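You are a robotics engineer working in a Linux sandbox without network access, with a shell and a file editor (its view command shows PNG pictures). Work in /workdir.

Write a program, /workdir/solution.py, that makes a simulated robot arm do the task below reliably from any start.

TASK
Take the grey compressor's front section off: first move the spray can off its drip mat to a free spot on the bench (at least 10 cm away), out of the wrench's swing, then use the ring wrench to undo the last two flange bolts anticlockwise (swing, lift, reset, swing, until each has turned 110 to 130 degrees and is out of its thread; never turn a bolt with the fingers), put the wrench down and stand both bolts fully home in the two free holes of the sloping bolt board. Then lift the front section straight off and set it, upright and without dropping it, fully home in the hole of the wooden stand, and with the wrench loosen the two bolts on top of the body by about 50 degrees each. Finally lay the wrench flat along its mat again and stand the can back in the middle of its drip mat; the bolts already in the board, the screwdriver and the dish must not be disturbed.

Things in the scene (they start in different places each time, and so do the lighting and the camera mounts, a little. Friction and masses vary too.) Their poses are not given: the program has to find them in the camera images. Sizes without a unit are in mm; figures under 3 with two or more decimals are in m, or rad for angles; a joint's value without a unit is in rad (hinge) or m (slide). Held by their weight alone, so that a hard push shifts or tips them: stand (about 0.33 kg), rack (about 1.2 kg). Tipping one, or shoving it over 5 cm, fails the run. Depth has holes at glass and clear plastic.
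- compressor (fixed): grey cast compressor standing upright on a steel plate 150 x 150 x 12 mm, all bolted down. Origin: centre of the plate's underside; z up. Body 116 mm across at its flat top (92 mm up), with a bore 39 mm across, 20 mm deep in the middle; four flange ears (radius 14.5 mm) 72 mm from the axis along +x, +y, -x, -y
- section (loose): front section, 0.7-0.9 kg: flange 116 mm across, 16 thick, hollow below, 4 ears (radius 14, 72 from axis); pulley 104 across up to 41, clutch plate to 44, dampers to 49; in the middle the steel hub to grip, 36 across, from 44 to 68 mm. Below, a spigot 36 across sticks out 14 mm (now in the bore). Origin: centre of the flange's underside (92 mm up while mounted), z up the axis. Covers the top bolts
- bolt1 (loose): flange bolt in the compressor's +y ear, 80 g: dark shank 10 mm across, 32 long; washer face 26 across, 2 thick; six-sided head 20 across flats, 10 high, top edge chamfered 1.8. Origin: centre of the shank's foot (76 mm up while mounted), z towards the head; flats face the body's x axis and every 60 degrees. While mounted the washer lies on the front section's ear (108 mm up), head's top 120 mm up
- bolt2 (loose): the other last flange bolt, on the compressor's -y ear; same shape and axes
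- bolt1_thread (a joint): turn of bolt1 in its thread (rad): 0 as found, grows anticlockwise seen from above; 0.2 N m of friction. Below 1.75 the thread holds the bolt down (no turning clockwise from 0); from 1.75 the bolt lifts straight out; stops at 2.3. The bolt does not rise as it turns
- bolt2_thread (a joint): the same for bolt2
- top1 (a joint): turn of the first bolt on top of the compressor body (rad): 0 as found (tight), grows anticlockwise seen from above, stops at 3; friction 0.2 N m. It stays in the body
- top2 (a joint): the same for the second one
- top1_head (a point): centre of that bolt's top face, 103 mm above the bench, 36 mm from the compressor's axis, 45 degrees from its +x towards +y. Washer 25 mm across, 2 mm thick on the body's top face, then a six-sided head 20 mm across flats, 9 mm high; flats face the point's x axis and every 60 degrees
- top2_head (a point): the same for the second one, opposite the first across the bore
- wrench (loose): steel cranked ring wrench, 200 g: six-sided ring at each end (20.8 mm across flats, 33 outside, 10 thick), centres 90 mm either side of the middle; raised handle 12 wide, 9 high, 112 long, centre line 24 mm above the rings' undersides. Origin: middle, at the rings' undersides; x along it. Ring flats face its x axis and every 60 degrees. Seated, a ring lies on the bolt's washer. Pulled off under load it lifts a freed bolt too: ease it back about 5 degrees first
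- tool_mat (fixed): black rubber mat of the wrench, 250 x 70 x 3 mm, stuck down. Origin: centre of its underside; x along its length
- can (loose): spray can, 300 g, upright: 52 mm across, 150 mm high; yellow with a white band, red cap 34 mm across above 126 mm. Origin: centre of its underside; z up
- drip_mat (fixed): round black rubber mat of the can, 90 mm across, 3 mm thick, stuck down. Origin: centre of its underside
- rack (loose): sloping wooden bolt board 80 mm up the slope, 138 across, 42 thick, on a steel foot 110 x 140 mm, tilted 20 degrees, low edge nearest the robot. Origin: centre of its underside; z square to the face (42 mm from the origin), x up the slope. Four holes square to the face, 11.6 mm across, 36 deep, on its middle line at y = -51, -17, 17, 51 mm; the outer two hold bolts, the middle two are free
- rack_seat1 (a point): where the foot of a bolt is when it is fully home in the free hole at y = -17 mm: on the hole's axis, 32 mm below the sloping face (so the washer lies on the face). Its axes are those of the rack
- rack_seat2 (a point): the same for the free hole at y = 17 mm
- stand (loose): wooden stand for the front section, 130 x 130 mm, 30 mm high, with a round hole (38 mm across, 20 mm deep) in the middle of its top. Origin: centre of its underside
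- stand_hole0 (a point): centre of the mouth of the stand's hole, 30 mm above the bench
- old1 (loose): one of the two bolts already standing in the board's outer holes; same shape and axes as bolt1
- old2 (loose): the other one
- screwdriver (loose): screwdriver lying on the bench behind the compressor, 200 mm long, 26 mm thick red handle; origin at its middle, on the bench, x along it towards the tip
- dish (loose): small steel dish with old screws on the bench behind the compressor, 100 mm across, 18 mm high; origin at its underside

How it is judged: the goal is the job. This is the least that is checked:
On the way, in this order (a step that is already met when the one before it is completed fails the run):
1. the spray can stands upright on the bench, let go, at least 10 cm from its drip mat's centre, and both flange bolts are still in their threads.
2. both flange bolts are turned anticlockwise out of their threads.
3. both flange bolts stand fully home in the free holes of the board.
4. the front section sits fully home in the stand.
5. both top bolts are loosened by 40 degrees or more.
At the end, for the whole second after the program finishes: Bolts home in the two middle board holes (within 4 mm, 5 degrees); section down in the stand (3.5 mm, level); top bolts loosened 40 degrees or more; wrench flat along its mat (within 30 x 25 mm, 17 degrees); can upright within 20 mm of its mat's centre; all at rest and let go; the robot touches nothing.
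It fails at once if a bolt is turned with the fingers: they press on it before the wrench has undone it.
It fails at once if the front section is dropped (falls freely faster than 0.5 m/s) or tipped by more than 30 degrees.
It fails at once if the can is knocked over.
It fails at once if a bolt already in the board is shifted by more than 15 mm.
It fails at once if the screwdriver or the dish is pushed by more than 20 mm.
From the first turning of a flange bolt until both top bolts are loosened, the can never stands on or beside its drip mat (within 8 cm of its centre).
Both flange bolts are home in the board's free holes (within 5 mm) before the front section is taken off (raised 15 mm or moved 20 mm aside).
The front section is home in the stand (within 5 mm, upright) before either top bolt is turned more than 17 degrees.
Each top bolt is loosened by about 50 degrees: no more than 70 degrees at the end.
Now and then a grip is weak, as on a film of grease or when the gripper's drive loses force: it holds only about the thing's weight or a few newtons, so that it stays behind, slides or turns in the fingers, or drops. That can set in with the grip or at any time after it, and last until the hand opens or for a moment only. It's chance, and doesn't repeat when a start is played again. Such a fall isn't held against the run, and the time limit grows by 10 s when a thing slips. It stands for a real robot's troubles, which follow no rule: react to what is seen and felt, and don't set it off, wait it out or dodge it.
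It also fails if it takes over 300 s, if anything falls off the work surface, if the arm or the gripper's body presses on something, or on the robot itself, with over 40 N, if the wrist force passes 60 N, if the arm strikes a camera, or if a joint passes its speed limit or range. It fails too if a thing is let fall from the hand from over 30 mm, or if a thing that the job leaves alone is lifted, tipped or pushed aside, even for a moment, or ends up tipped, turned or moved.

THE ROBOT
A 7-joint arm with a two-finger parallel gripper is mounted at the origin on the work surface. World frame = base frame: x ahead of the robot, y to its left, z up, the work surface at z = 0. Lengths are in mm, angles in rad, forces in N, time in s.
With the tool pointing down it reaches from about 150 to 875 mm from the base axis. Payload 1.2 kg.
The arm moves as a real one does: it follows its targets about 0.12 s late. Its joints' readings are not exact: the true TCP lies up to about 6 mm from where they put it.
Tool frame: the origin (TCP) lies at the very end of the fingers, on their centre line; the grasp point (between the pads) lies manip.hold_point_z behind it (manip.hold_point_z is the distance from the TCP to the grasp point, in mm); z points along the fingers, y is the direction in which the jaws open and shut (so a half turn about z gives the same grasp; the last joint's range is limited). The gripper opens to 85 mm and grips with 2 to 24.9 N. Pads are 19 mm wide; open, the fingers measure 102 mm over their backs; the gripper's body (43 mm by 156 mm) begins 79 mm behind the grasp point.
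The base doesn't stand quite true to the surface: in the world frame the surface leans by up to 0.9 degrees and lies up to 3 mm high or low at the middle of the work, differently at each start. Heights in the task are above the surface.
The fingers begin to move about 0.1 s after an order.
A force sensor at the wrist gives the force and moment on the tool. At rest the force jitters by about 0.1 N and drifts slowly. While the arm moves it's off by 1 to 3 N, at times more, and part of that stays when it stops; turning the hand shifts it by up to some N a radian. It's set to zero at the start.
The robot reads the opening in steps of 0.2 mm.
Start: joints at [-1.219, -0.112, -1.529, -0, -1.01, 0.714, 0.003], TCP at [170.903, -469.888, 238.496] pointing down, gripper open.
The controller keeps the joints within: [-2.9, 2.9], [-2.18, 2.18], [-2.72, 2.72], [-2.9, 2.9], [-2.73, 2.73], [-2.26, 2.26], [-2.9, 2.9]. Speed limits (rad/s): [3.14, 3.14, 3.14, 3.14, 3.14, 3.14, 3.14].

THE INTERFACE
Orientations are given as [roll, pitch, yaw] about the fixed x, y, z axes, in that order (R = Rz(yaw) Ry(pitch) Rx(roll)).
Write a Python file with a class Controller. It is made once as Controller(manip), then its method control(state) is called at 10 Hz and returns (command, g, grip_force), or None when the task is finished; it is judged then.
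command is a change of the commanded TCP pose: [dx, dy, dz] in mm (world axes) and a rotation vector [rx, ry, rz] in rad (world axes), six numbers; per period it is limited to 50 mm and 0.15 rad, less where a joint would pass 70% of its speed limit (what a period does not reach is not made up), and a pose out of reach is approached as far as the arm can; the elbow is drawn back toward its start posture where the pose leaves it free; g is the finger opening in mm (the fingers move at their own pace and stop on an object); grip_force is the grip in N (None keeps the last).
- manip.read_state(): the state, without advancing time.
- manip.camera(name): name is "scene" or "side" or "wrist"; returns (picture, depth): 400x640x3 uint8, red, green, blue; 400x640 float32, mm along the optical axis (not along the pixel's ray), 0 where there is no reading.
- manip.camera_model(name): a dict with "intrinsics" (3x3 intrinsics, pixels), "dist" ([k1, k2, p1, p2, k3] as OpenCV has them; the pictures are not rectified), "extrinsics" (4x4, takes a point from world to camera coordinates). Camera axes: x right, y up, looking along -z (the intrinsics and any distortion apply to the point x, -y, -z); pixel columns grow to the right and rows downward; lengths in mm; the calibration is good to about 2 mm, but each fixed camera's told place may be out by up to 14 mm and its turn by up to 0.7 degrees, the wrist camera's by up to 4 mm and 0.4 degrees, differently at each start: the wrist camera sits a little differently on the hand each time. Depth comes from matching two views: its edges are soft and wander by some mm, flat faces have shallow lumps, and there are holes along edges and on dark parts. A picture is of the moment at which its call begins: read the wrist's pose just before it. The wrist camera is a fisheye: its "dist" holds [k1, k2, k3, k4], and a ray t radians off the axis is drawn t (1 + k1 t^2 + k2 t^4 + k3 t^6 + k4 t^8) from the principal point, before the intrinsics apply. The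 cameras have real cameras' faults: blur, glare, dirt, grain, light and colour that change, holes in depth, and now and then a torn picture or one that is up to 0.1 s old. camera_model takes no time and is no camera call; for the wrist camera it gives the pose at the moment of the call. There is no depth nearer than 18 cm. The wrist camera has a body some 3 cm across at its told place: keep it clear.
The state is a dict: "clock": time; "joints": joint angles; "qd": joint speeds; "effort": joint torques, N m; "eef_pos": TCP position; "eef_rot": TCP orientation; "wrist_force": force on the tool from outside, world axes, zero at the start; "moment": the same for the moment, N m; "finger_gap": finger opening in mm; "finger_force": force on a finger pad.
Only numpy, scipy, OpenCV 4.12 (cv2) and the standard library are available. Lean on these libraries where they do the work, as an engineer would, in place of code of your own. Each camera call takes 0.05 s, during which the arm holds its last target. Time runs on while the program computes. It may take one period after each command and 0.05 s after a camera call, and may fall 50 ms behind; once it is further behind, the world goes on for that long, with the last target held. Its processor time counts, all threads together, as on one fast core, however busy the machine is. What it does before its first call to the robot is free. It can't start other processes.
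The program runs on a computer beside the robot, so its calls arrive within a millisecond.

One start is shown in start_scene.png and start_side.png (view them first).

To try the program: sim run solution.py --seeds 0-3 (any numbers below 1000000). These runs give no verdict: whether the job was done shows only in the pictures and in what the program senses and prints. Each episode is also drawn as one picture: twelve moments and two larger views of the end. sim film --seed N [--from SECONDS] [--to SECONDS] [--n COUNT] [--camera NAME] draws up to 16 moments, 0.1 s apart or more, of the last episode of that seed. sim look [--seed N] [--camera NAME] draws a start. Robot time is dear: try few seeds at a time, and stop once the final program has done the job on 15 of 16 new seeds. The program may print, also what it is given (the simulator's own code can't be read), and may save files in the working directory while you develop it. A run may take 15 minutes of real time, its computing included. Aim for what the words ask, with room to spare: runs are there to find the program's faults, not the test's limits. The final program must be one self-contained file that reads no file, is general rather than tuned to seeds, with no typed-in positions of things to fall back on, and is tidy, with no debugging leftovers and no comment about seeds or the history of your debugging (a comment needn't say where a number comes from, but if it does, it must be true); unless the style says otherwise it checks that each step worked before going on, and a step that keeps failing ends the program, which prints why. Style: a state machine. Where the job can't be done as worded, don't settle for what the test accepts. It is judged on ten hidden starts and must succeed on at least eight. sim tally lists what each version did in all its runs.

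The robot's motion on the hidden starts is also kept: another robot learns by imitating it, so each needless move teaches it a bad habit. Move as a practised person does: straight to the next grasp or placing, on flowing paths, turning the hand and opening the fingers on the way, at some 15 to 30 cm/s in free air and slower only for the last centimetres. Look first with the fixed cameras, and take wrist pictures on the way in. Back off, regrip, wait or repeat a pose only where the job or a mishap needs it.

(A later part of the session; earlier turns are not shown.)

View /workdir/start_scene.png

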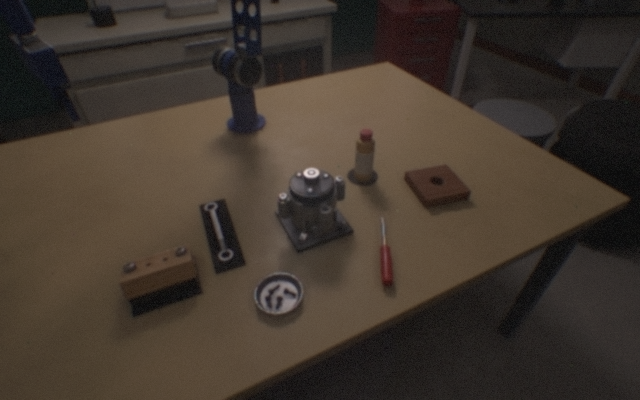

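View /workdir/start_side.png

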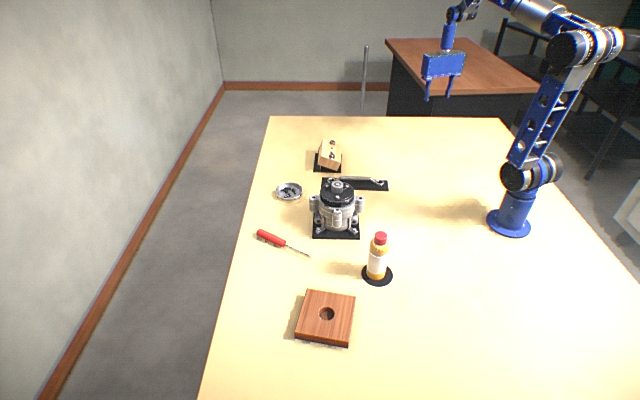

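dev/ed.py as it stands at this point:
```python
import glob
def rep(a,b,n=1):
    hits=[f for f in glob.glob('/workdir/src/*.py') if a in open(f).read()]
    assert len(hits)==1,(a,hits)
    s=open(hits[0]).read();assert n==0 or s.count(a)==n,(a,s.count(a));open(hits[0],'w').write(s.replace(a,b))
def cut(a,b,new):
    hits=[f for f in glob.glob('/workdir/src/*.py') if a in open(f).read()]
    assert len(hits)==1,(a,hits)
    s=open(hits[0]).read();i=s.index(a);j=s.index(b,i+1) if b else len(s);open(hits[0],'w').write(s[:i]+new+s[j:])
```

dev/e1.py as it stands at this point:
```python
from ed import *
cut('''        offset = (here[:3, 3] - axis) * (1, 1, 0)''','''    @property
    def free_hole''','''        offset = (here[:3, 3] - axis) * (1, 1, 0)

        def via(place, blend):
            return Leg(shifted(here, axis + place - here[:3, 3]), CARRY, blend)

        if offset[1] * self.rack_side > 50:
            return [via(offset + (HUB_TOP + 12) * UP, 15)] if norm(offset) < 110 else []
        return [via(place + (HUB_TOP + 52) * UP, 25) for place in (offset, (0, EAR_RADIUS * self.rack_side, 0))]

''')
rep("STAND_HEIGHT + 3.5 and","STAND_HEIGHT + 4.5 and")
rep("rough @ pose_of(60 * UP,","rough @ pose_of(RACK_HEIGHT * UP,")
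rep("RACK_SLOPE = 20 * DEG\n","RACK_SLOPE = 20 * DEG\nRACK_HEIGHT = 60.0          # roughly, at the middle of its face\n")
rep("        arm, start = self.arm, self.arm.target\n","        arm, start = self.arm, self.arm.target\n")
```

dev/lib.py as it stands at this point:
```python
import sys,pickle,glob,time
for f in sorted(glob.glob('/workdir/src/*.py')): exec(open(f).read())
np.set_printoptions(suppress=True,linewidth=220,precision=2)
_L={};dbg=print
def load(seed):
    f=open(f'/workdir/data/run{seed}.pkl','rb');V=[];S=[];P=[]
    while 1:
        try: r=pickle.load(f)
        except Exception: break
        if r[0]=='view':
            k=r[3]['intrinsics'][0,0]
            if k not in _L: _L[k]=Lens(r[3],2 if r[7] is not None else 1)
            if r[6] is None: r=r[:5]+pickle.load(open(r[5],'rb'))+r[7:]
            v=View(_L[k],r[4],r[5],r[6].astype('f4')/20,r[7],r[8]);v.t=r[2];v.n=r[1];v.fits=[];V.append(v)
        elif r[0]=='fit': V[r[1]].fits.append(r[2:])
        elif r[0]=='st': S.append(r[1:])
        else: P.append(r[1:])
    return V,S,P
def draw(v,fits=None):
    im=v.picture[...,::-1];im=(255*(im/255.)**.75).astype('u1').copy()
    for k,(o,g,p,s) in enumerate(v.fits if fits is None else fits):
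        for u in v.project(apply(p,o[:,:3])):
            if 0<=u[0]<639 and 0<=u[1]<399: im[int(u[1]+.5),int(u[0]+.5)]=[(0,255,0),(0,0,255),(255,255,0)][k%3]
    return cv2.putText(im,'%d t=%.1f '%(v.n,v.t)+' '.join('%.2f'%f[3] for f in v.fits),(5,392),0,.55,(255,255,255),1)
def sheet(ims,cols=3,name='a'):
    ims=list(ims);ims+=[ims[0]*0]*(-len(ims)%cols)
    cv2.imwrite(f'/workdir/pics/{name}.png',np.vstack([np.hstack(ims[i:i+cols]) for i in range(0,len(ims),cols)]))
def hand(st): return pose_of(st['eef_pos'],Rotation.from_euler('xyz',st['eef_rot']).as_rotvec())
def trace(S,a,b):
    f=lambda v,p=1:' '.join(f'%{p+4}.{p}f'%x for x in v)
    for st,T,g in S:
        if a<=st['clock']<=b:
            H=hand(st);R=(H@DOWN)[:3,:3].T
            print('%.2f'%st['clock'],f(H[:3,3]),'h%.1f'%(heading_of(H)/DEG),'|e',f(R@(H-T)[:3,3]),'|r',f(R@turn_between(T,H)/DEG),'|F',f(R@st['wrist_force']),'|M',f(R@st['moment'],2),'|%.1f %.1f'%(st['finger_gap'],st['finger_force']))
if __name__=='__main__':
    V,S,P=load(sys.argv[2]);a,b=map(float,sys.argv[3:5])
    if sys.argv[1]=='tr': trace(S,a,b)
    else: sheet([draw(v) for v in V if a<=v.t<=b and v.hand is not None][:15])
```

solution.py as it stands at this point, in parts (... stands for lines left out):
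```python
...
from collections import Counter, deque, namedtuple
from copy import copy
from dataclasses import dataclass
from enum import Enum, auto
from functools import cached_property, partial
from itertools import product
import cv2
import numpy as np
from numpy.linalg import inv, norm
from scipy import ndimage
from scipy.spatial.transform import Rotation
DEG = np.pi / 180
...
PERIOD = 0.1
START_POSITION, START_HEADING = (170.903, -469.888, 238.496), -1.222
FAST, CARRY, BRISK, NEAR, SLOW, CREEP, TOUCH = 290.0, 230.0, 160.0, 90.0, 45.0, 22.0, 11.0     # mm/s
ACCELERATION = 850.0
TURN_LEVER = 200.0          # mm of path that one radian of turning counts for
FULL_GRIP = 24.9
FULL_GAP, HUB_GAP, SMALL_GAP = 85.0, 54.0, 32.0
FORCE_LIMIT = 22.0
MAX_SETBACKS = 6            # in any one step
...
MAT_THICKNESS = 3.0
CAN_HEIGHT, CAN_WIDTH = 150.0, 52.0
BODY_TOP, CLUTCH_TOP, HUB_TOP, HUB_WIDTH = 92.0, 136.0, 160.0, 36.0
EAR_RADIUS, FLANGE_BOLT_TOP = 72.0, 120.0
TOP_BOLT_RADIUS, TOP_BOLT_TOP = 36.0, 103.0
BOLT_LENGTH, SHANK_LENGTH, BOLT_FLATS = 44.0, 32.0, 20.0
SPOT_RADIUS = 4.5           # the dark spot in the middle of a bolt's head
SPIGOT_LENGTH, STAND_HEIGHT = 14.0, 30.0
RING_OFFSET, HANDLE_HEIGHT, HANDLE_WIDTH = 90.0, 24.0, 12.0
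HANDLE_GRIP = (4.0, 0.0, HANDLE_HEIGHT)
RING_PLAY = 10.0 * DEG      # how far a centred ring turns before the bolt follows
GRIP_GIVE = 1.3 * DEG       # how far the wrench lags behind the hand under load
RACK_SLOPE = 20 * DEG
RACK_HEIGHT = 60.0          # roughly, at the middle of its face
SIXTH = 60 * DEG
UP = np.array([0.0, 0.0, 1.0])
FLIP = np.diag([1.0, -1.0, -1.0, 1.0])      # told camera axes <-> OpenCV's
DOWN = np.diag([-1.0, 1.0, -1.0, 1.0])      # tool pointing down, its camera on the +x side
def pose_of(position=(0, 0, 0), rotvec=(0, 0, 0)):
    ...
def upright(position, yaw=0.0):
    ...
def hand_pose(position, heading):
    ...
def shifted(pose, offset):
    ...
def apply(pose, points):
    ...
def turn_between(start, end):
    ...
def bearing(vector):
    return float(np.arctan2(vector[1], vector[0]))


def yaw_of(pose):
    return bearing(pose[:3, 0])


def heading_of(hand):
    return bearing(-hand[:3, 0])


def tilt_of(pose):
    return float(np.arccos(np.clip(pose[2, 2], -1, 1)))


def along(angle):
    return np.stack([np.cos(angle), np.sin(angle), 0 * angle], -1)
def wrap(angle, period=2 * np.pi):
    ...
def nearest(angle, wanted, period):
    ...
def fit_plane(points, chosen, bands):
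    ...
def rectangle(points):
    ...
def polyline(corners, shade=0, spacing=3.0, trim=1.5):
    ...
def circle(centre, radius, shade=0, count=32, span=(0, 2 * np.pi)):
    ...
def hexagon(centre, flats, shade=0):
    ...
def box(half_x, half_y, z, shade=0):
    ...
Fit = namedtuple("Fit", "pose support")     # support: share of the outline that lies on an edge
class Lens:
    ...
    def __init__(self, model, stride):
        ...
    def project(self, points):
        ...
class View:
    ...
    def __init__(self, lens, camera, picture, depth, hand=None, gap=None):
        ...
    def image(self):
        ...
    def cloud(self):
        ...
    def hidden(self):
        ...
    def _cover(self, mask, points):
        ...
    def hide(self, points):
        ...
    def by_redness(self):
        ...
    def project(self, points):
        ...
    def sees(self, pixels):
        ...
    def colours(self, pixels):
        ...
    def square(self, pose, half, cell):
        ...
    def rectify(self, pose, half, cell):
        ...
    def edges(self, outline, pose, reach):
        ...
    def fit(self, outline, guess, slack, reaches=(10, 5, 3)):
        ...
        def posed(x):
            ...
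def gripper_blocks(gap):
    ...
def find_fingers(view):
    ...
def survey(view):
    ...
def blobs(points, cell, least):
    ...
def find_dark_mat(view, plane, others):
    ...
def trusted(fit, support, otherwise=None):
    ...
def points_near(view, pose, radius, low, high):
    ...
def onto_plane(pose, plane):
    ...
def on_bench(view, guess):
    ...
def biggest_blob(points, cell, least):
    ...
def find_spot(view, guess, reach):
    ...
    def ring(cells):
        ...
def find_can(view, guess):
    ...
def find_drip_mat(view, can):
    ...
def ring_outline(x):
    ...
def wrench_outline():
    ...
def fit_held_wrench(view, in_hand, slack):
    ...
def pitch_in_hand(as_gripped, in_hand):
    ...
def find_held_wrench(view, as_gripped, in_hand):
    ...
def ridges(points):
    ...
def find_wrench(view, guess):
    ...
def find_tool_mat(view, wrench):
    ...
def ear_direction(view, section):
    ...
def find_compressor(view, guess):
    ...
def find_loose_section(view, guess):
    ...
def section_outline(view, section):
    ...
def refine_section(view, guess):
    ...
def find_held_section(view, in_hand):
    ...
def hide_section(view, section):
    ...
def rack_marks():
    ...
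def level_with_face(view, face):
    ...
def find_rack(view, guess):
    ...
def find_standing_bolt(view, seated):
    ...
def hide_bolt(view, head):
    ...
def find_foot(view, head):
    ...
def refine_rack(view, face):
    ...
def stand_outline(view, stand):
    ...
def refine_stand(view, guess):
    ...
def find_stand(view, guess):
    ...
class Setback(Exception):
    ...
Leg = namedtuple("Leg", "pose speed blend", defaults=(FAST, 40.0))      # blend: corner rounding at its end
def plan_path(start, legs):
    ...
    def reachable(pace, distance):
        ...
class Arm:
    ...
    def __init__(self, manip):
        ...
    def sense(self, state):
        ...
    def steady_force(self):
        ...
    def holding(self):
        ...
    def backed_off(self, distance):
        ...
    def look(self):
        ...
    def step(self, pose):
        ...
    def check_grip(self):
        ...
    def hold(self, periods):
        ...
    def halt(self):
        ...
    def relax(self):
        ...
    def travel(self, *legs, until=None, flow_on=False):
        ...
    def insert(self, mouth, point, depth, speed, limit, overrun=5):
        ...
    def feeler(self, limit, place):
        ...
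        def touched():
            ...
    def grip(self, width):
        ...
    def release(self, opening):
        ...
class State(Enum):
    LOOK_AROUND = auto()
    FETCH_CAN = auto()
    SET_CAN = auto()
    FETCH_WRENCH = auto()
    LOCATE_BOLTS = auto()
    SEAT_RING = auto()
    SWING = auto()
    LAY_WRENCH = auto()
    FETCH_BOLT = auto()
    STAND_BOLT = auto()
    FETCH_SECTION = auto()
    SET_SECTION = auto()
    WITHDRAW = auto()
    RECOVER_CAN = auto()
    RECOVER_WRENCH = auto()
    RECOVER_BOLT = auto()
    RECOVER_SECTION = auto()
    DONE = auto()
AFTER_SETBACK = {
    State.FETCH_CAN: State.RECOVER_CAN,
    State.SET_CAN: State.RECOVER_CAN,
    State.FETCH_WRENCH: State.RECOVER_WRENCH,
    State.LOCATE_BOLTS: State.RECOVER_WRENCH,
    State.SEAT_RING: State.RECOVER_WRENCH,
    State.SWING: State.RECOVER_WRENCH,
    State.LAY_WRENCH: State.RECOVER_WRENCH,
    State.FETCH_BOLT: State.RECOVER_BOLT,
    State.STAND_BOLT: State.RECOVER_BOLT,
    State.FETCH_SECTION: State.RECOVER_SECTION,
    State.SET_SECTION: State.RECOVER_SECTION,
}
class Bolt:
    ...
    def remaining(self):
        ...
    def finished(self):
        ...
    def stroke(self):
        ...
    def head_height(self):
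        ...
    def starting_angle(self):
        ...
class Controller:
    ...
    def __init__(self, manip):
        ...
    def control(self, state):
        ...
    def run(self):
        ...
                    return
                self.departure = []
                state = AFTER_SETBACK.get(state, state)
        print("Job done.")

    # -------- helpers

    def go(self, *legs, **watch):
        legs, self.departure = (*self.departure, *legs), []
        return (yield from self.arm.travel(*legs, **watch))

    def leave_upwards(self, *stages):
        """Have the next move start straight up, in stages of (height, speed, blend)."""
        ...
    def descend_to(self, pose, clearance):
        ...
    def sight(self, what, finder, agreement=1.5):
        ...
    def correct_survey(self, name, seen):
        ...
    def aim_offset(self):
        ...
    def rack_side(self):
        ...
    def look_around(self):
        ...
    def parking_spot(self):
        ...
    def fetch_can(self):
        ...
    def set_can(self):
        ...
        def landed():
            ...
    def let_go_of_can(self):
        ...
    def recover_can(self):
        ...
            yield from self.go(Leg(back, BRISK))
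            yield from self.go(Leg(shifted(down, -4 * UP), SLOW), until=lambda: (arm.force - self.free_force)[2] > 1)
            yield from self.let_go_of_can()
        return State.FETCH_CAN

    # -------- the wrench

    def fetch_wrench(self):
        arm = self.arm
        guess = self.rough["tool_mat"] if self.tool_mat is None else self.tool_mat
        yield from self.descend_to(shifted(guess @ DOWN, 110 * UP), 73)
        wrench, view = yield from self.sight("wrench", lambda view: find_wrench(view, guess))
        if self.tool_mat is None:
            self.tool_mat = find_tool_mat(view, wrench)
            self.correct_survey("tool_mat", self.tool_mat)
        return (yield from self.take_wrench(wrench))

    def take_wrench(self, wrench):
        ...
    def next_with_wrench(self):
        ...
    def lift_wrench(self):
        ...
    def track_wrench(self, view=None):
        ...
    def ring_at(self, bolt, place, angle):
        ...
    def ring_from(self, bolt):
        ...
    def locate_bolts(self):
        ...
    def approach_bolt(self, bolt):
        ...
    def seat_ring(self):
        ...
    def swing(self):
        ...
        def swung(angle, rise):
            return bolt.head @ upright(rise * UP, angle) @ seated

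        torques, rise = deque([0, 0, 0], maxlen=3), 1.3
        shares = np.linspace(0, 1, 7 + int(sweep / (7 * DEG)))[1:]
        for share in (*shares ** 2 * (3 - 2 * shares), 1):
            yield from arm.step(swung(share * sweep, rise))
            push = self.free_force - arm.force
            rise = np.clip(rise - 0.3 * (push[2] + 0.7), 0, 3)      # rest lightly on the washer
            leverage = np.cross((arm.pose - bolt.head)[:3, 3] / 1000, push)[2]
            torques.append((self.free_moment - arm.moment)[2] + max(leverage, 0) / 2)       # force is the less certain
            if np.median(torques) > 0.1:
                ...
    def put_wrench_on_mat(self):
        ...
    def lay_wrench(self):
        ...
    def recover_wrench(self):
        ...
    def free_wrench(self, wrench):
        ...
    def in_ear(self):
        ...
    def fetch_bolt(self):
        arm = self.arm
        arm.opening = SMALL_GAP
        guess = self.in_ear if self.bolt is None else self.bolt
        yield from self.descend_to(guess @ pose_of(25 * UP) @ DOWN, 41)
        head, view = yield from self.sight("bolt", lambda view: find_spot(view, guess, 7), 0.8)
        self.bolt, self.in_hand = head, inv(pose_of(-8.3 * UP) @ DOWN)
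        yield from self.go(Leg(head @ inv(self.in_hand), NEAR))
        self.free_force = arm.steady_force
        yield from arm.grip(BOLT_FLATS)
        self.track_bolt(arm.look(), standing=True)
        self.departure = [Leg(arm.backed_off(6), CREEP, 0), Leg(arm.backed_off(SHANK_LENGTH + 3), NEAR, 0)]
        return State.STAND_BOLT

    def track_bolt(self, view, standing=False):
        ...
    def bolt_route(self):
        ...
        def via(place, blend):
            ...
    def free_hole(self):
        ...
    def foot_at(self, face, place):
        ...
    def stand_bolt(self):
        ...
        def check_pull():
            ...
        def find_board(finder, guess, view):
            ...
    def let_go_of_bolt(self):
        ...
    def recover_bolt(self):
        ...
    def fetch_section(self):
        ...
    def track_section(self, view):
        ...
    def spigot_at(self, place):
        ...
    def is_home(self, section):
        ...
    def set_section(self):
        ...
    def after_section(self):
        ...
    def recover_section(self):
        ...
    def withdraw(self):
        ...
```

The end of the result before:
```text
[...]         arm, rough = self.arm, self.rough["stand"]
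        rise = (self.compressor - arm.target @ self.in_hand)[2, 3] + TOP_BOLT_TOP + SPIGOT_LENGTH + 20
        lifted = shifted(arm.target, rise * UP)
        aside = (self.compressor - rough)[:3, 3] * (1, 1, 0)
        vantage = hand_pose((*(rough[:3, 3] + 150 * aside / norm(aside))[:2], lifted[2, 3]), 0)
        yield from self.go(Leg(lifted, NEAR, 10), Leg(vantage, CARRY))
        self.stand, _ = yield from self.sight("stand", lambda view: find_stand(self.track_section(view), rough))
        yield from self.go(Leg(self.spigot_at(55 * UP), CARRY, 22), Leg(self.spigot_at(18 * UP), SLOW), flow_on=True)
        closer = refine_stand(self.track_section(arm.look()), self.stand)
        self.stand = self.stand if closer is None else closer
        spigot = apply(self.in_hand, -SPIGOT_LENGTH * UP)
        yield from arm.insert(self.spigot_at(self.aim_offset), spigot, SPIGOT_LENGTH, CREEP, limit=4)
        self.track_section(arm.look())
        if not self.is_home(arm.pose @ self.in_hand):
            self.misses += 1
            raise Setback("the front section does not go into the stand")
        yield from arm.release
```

```bash
cd /workdir; cat > dev/e1.py <<'E'
from ed import *
rep('''    def fetch_wrench(self):
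        arm = self.arm
''','''    def fetch_wrench(self):
''')
cut("def heading_of","def tilt_of","")
rep('head, view = yield from self.sight("bolt", lambda view: find_spot(view, guess','head, _ = yield from self.sight("bolt", lambda view: find_spot(view, guess')
rep("np.median(torques) > 0.1:","np.median(torques) > 0.09:")
rep("def go(self, *legs, **watch):","def go(self, *legs, **options):");rep("**watch","**options")
E
python3 dev/e1.py; sed -i 's/^_L={};dbg=print/_L={};dbg=print;heading_of=lambda h:bearing(-h[:3,0])/' dev/lib.py; cat src/*.py | grep -v '^ *dbg(' > solution.py; python3 -m pyflakes solution.py; grep -n -i -E 'dbg|seed|open\(' solution.py; sim run solution.py --seeds 100-115 | sed 's/(forces.*limit)//' | tee data/final.txt
```

```text
seed 100: ran (104.29 s, 0.29 s of it while the program computed)
  peaks : {'wrist_N': 7.96, 'joint_speed': 0.47}
  printed:
    Job done.
seed 101: ran (103.3 s, 0.4 s of it while the program computed)
  peaks : {'wrist_N': 8.31, 'joint_speed': 0.47}
  printed:
    Job done.
seed 102: ran (104.2 s, 0.6 s of it while the program computed)
  peaks : {'wrist_N': 8.48, 'joint_speed': 0.47}
  printed:
    Job done.
seed 103: ran (102.66 s, 0.46 s of it while the program computed)
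  peaks : {'wrist_N': 9.83, 'joint_speed': 0.48}
  printed:
    Job done.
seed 104: ran (114.96 s, 0.26 s of it while the program computed)
  peaks : {'wrist_N': 11.16, 'joint_speed': 0.47}
  printed:
    SEAT_RING: the wrench gives way in the fingers
    Job done.
seed 105: ran (102.42 s, 0.22 s of it while the program computed)
  peaks : {'wrist_N': 11.24, 'joint_speed': 0.47}
  printed:
    Job done.
seed 106: ran (122.63 s, 0.38 s of it while the program computed)
  peaks : {'wrist_N': 13.58, 'joint_speed': 0.47}
  printed:
    SEAT_RING: the wrench gives way in the fingers
    SEAT_RING: the grip has gone weak
    Job done.
seed 107: ran (109.73 s, 0.43 s of it while the program computed)
  peaks : {'wrist_N': 9.46, 'joint_speed': 0.47}
  printed:
    STAND_BOLT: the grip has gone weak
    STAND_BOLT: the grip has gone weak
    Job done.
seed 108: ran (105.99 s, 0.24 s of it while the program computed)
  peaks : {'wrist_N': 8.45, 'joint_speed': 0.49}
  printed:
    Job done.
seed 109: ran (106.32 s, 0.27 s of it while the program computed)
  peaks : {'wrist_N': 8.13, 'joint_speed': 0.48}
  printed:
    STAND_BOLT: the grip has gone weak
    Job done.
seed 110: ran (103.57 s, 0.17 s of it while the program computed)
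  peaks : {'wrist_N': 9.65, 'joint_speed': 0.48}
  printed:
    Job done.
seed 111: ran (102.75 s, 0.2 s of it while the program computed)
  peaks : {'wrist_N': 10.36, 'joint_speed': 0.47}
  printed:
    Job done.
seed 112: ran (117.74 s, 0.24 s of it while the program computed)
  peaks : {'wrist_N': 8.99, 'joint_speed': 0.48}
  printed:
    STAND_BOLT: the bolt does not go into its hole
    STAND_BOLT: the bolt does not go into its hole
    STAND_BOLT: the bolt does not go into its hole
    STAND_BOLT: the bolt does not go into its hole
    Job done.
seed 113: ran (104.77 s, 0.57 s of it while the program computed)
  peaks : {'wrist_N': 8.81, 'joint_speed': 0.48}
  printed:
    Job done.
seed 114: ran (105.51 s, 0.31 s of it while the program computed)
  peaks : {'wrist_N': 9.35, 'joint_speed': 0.47}
  printed:
    Job done.
seed 115: ran (104.4 s, 0.25 s of it while the program computed)
  peaks : {'wrist_N': 9.55, 'joint_speed': 0.48}
  printed:
    Job done.
seed 100 drawn, picture: /workdir/pics/film_100_100.png
seed 101 drawn, picture: /workdir/pics/film_100_101.png
seed 102 drawn, picture: /workdir/pics/film_100_102.png
seed 103 drawn, picture: /workdir/pics/film_100_103.png
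seed 104 drawn, picture: /workdir/pics/film_100_104.png
seed 105 drawn, picture: /workdir/pics/film_100_105.png
seed 106 drawn, picture: /workdir/pics/film_100_106.png
seed 107 drawn, picture: /workdir/pics/film_100_107.png
seed 108 drawn, picture: /workdir/pics/film_100_108.png
seed 109 drawn, picture: /workdir/pics/film_100_109.png
seed 110 drawn, picture: /workdir/pics/film_100_110.png
seed 111 drawn, picture: /workdir/pics/film_100_111.png
seed 112 drawn, picture: /workdir/pics/film_100_112.png
seed 113 drawn, picture: /workdir/pics/film_100_113.png
seed 114 drawn, picture: /workdir/pics/film_100_114.png
seed 115 drawn, picture: /workdir/pics/film_100_115.png
16 run
```

```bash
cd /workdir; python3 - <<'E'
import cv2,numpy as np
for n,r in (('a',range(100,108)),('b',range(108,116))):
    ims=[]
    for s in r:
        im=cv2.imread(f'pics/film_100_{s}.png');w=im[675:1035,:600];d=cv2.resize(im[825:1115,740:1060],(400,360),interpolation=cv2.INTER_CUBIC)
        ims.append(cv2.putText(np.hstack([w,d]),str(s),(250,30),0,1,(0,0,255),2))
    cv2.imwrite(f'pics/{n}.png',np.vstack([np.hstack(ims[i:i+2]) for i in range(0,8,2)]))
E
sim film --seed 112 --from 49 --to 78 --n 16 --camera wrist; sim tally | tail -40
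```

View /workdir/pics/a.png

View /workdir/pics/b.png

```text
picture: /workdir/pics/part_1_112.png
versions 1-7: 21 runs
version 8, dev/run.py: 3 runs, on seeds 0-2; peak wrist force 9 N, highest fall 0 mm, largest shift of a thing to be left alone 1 mm
version 9, dev/run.py: 1 runs, on seeds 3; peak wrist force 4 N, highest fall 14 mm, largest shift of a thing to be left alone 0 mm
version 10, dev/run.py: 8 runs, on seeds 6-13; peak wrist force 10 N, highest fall 0 mm, largest shift of a thing to be left alone 1 mm
version 11, dev/run.py: 8 runs, on seeds 7,12,14-19; peak wrist force 11 N, highest fall 0 mm, largest shift of a thing to be left alone 3 mm
version 12, dev/run.py: 8 runs, on seeds 7,15,17,19-23; peak wrist force 18 N, highest fall 0 mm, largest shift of a thing to be left alone 65 mm
version 13, dev/airrun.py: 3 runs, on seeds 19-21; peak wrist force 1 N, highest fall 0 mm, largest shift of a thing to be left alone 0 mm
version 14, dev/run.py: 8 runs, on seeds 7,19,21-22,24-27; peak wrist force 10 N, highest fall 0 mm, largest shift of a thing to be left alone 6 mm
version 15, dev/run.py: 8 runs, on seeds 19,21-22,27-31; peak wrist force 10 N, highest fall 0 mm, largest shift of a thing to be left alone 1 mm
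version 16, dev/run.py: 4 runs, on seeds 28-31; peak wrist force 41 N, highest fall 135 mm, largest shift of a thing to be left alone 0 mm
version 17, dev/run.py: 4 runs, on seeds 28-31; peak wrist force 17 N, highest fall 135 mm, largest shift of a thing to be left alone 6 mm
version 18, dev/run.py: 8 runs, on seeds 32-39; peak wrist force 9 N, highest fall 0 mm, largest shift of a thing to be left alone 1 mm
version 19, solution.py as it stands: 16 runs, on seeds 100-115; peak wrist force 14 N, highest fall 0 mm, largest shift of a thing to be left alone 1 mm
```

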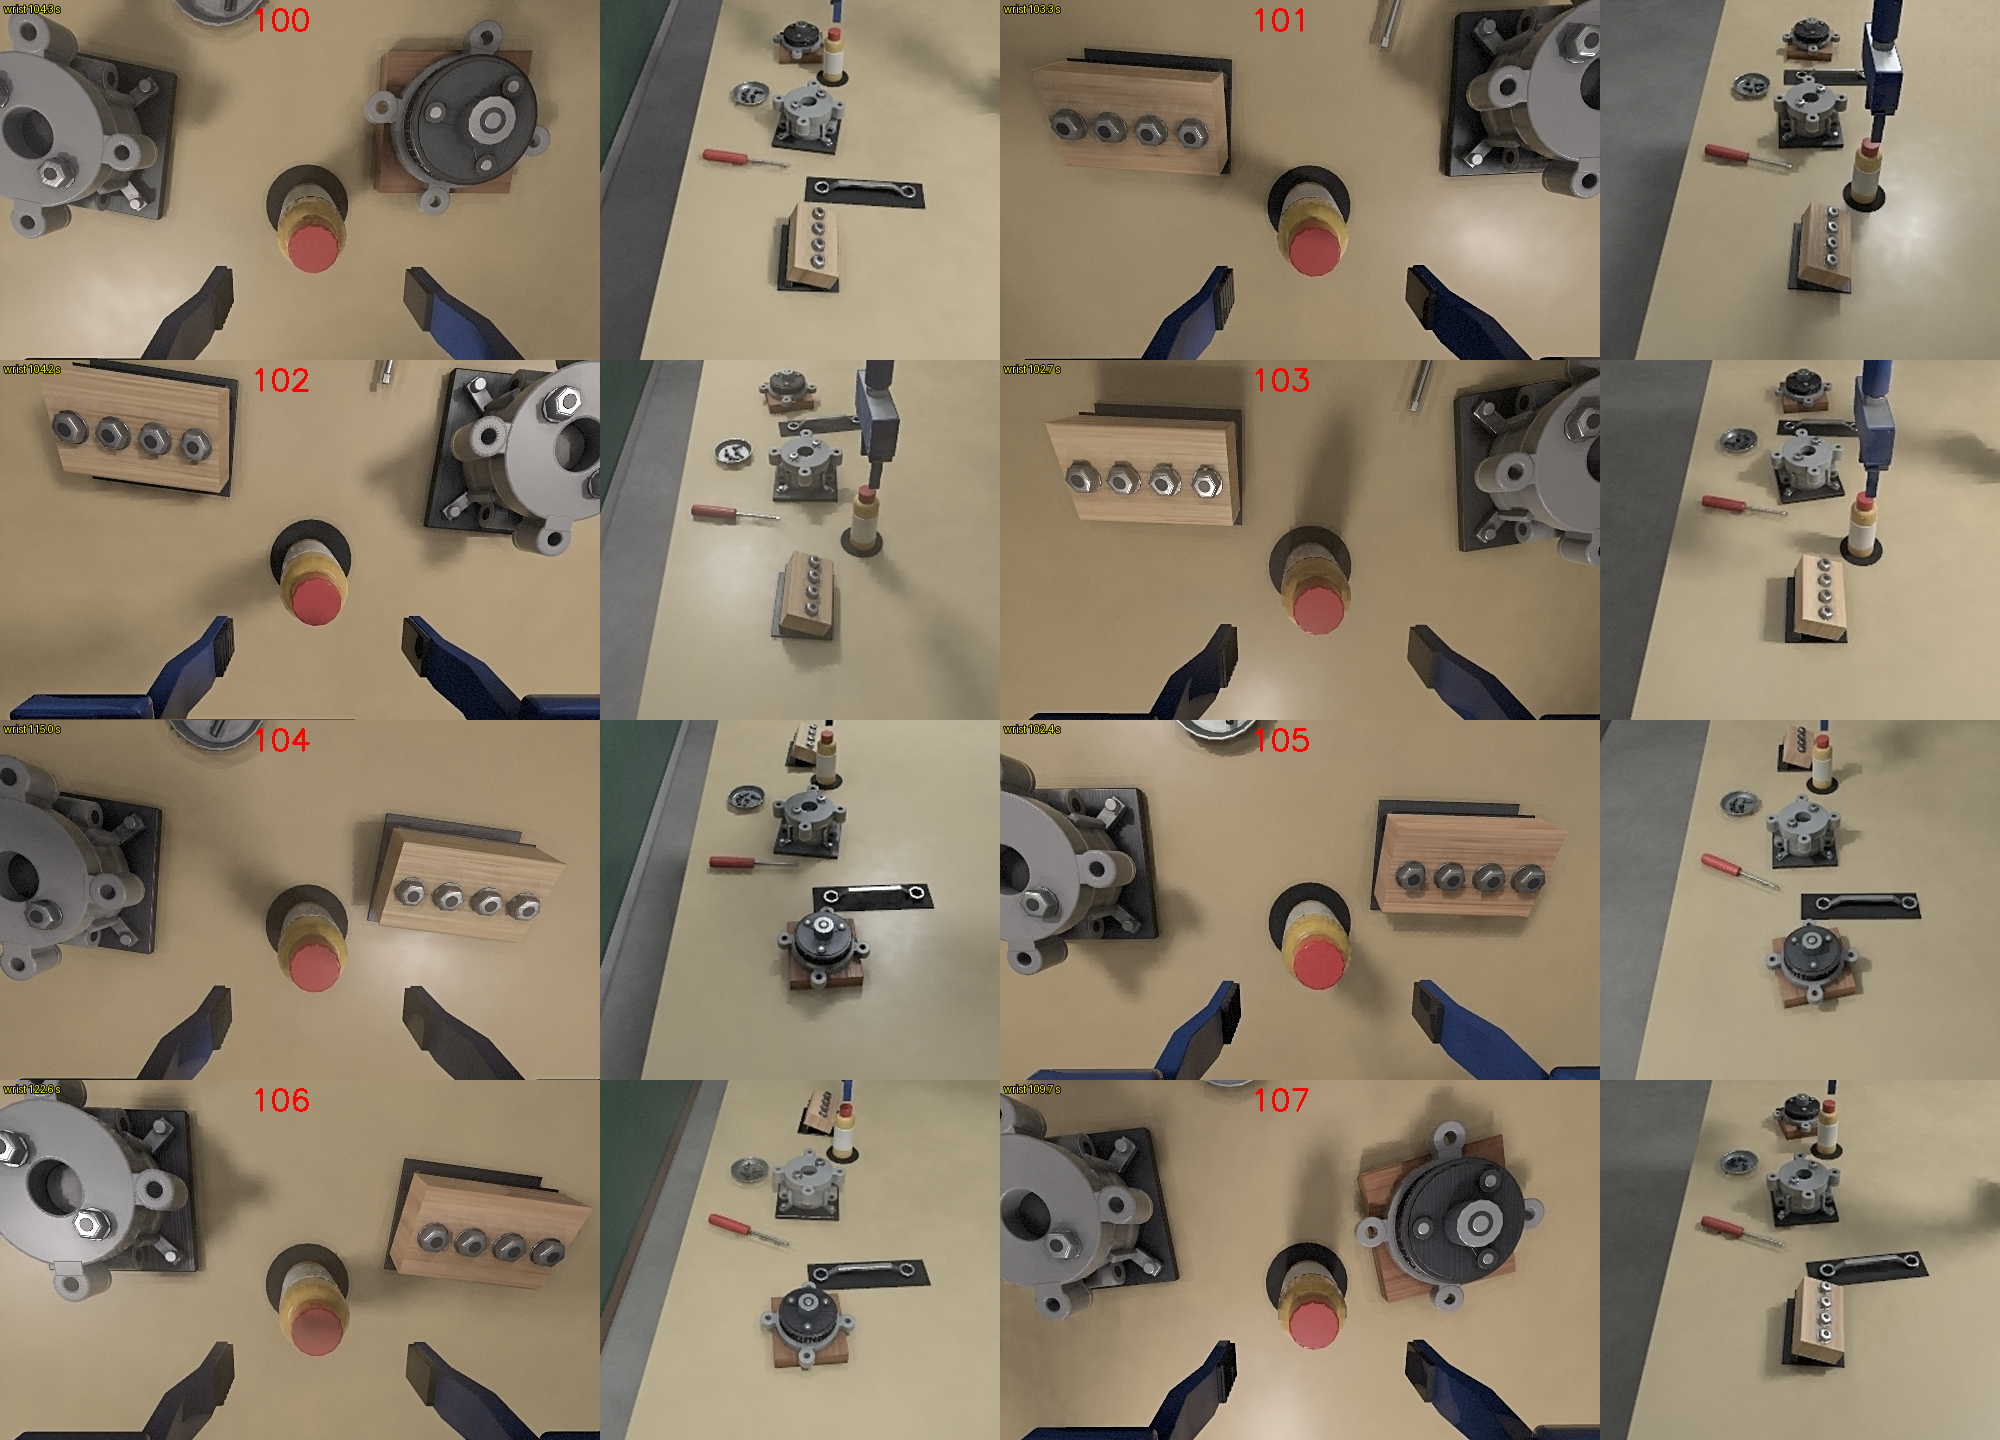

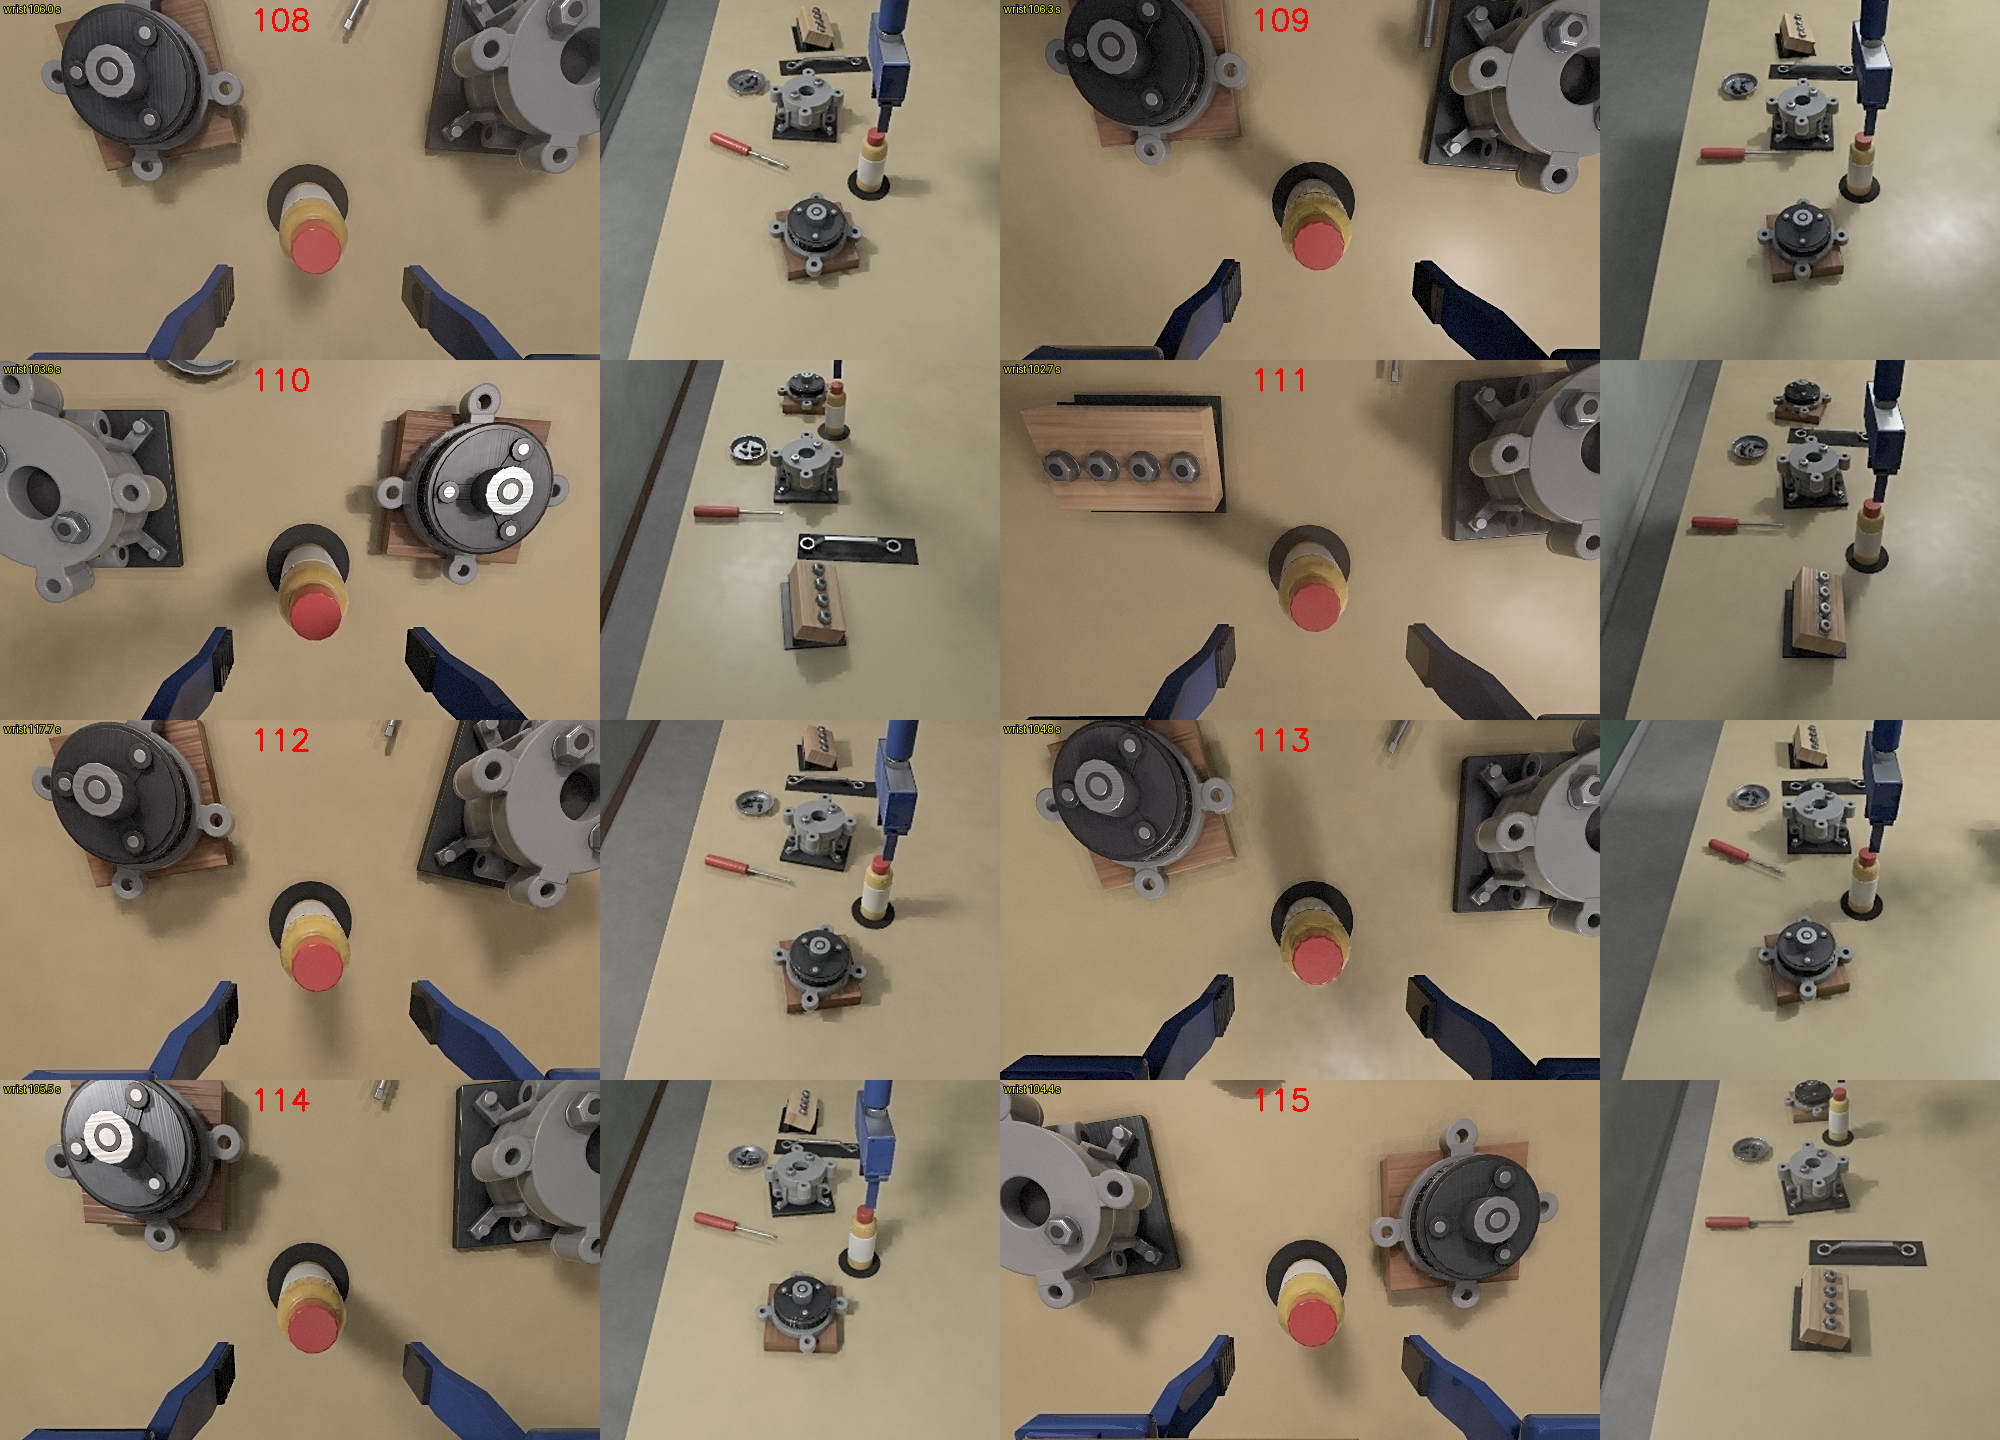

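```bash
cd /workdir && python3 -m py_compile solution.py && wc -l solution.py && sim tally | tail -30
```

View /workdir/pics/part_1_112.png

```text
1531 solution.py
versions 1-7: 21 runs
version 8, dev/run.py: 3 runs, on seeds 0-2; peak wrist force 9 N, highest fall 0 mm, largest shift of a thing to be left alone 1 mm
version 9, dev/run.py: 1 runs, on seeds 3; peak wrist force 4 N, highest fall 14 mm, largest shift of a thing to be left alone 0 mm
version 10, dev/run.py: 8 runs, on seeds 6-13; peak wrist force 10 N, highest fall 0 mm, largest shift of a thing to be left alone 1 mm
version 11, dev/run.py: 8 runs, on seeds 7,12,14-19; peak wrist force 11 N, highest fall 0 mm, largest shift of a thing to be left alone 3 mm
version 12, dev/run.py: 8 runs, on seeds 7,15,17,19-23; peak wrist force 18 N, highest fall 0 mm, largest shift of a thing to be left alone 65 mm
version 13, dev/airrun.py: 3 runs, on seeds 19-21; peak wrist force 1 N, highest fall 0 mm, largest shift of a thing to be left alone 0 mm
version 14, dev/run.py: 8 runs, on seeds 7,19,21-22,24-27; peak wrist force 10 N, highest fall 0 mm, largest shift of a thing to be left alone 6 mm
version 15, dev/run.py: 8 runs, on seeds 19,21-22,27-31; peak wrist force 10 N, highest fall 0 mm, largest shift of a thing to be left alone 1 mm
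version 16, dev/run.py: 4 runs, on seeds 28-31; peak wrist force 41 N, highest fall 135 mm, largest shift of a thing to be left alone 0 mm
version 17, dev/run.py: 4 runs, on seeds 28-31; peak wrist force 17 N, highest fall 135 mm, largest shift of a thing to be left alone 6 mm
version 18, dev/run.py: 8 runs, on seeds 32-39; peak wrist force 9 N, highest fall 0 mm, largest shift of a thing to be left alone 1 mm
version 19, solution.py as it stands: 16 runs, on seeds 100-115; peak wrist force 14 N, highest fall 0 mm, largest shift of a thing to be left alone 1 mm
```

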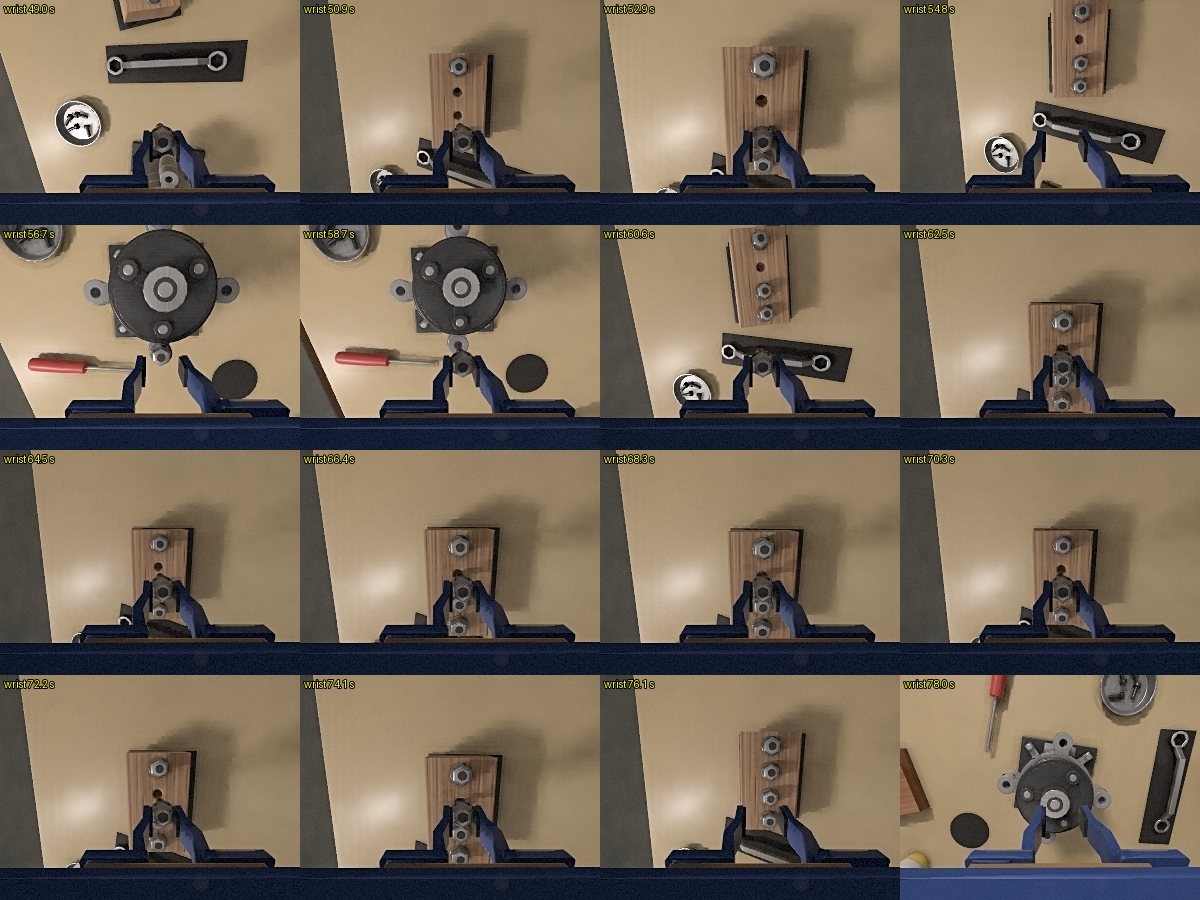

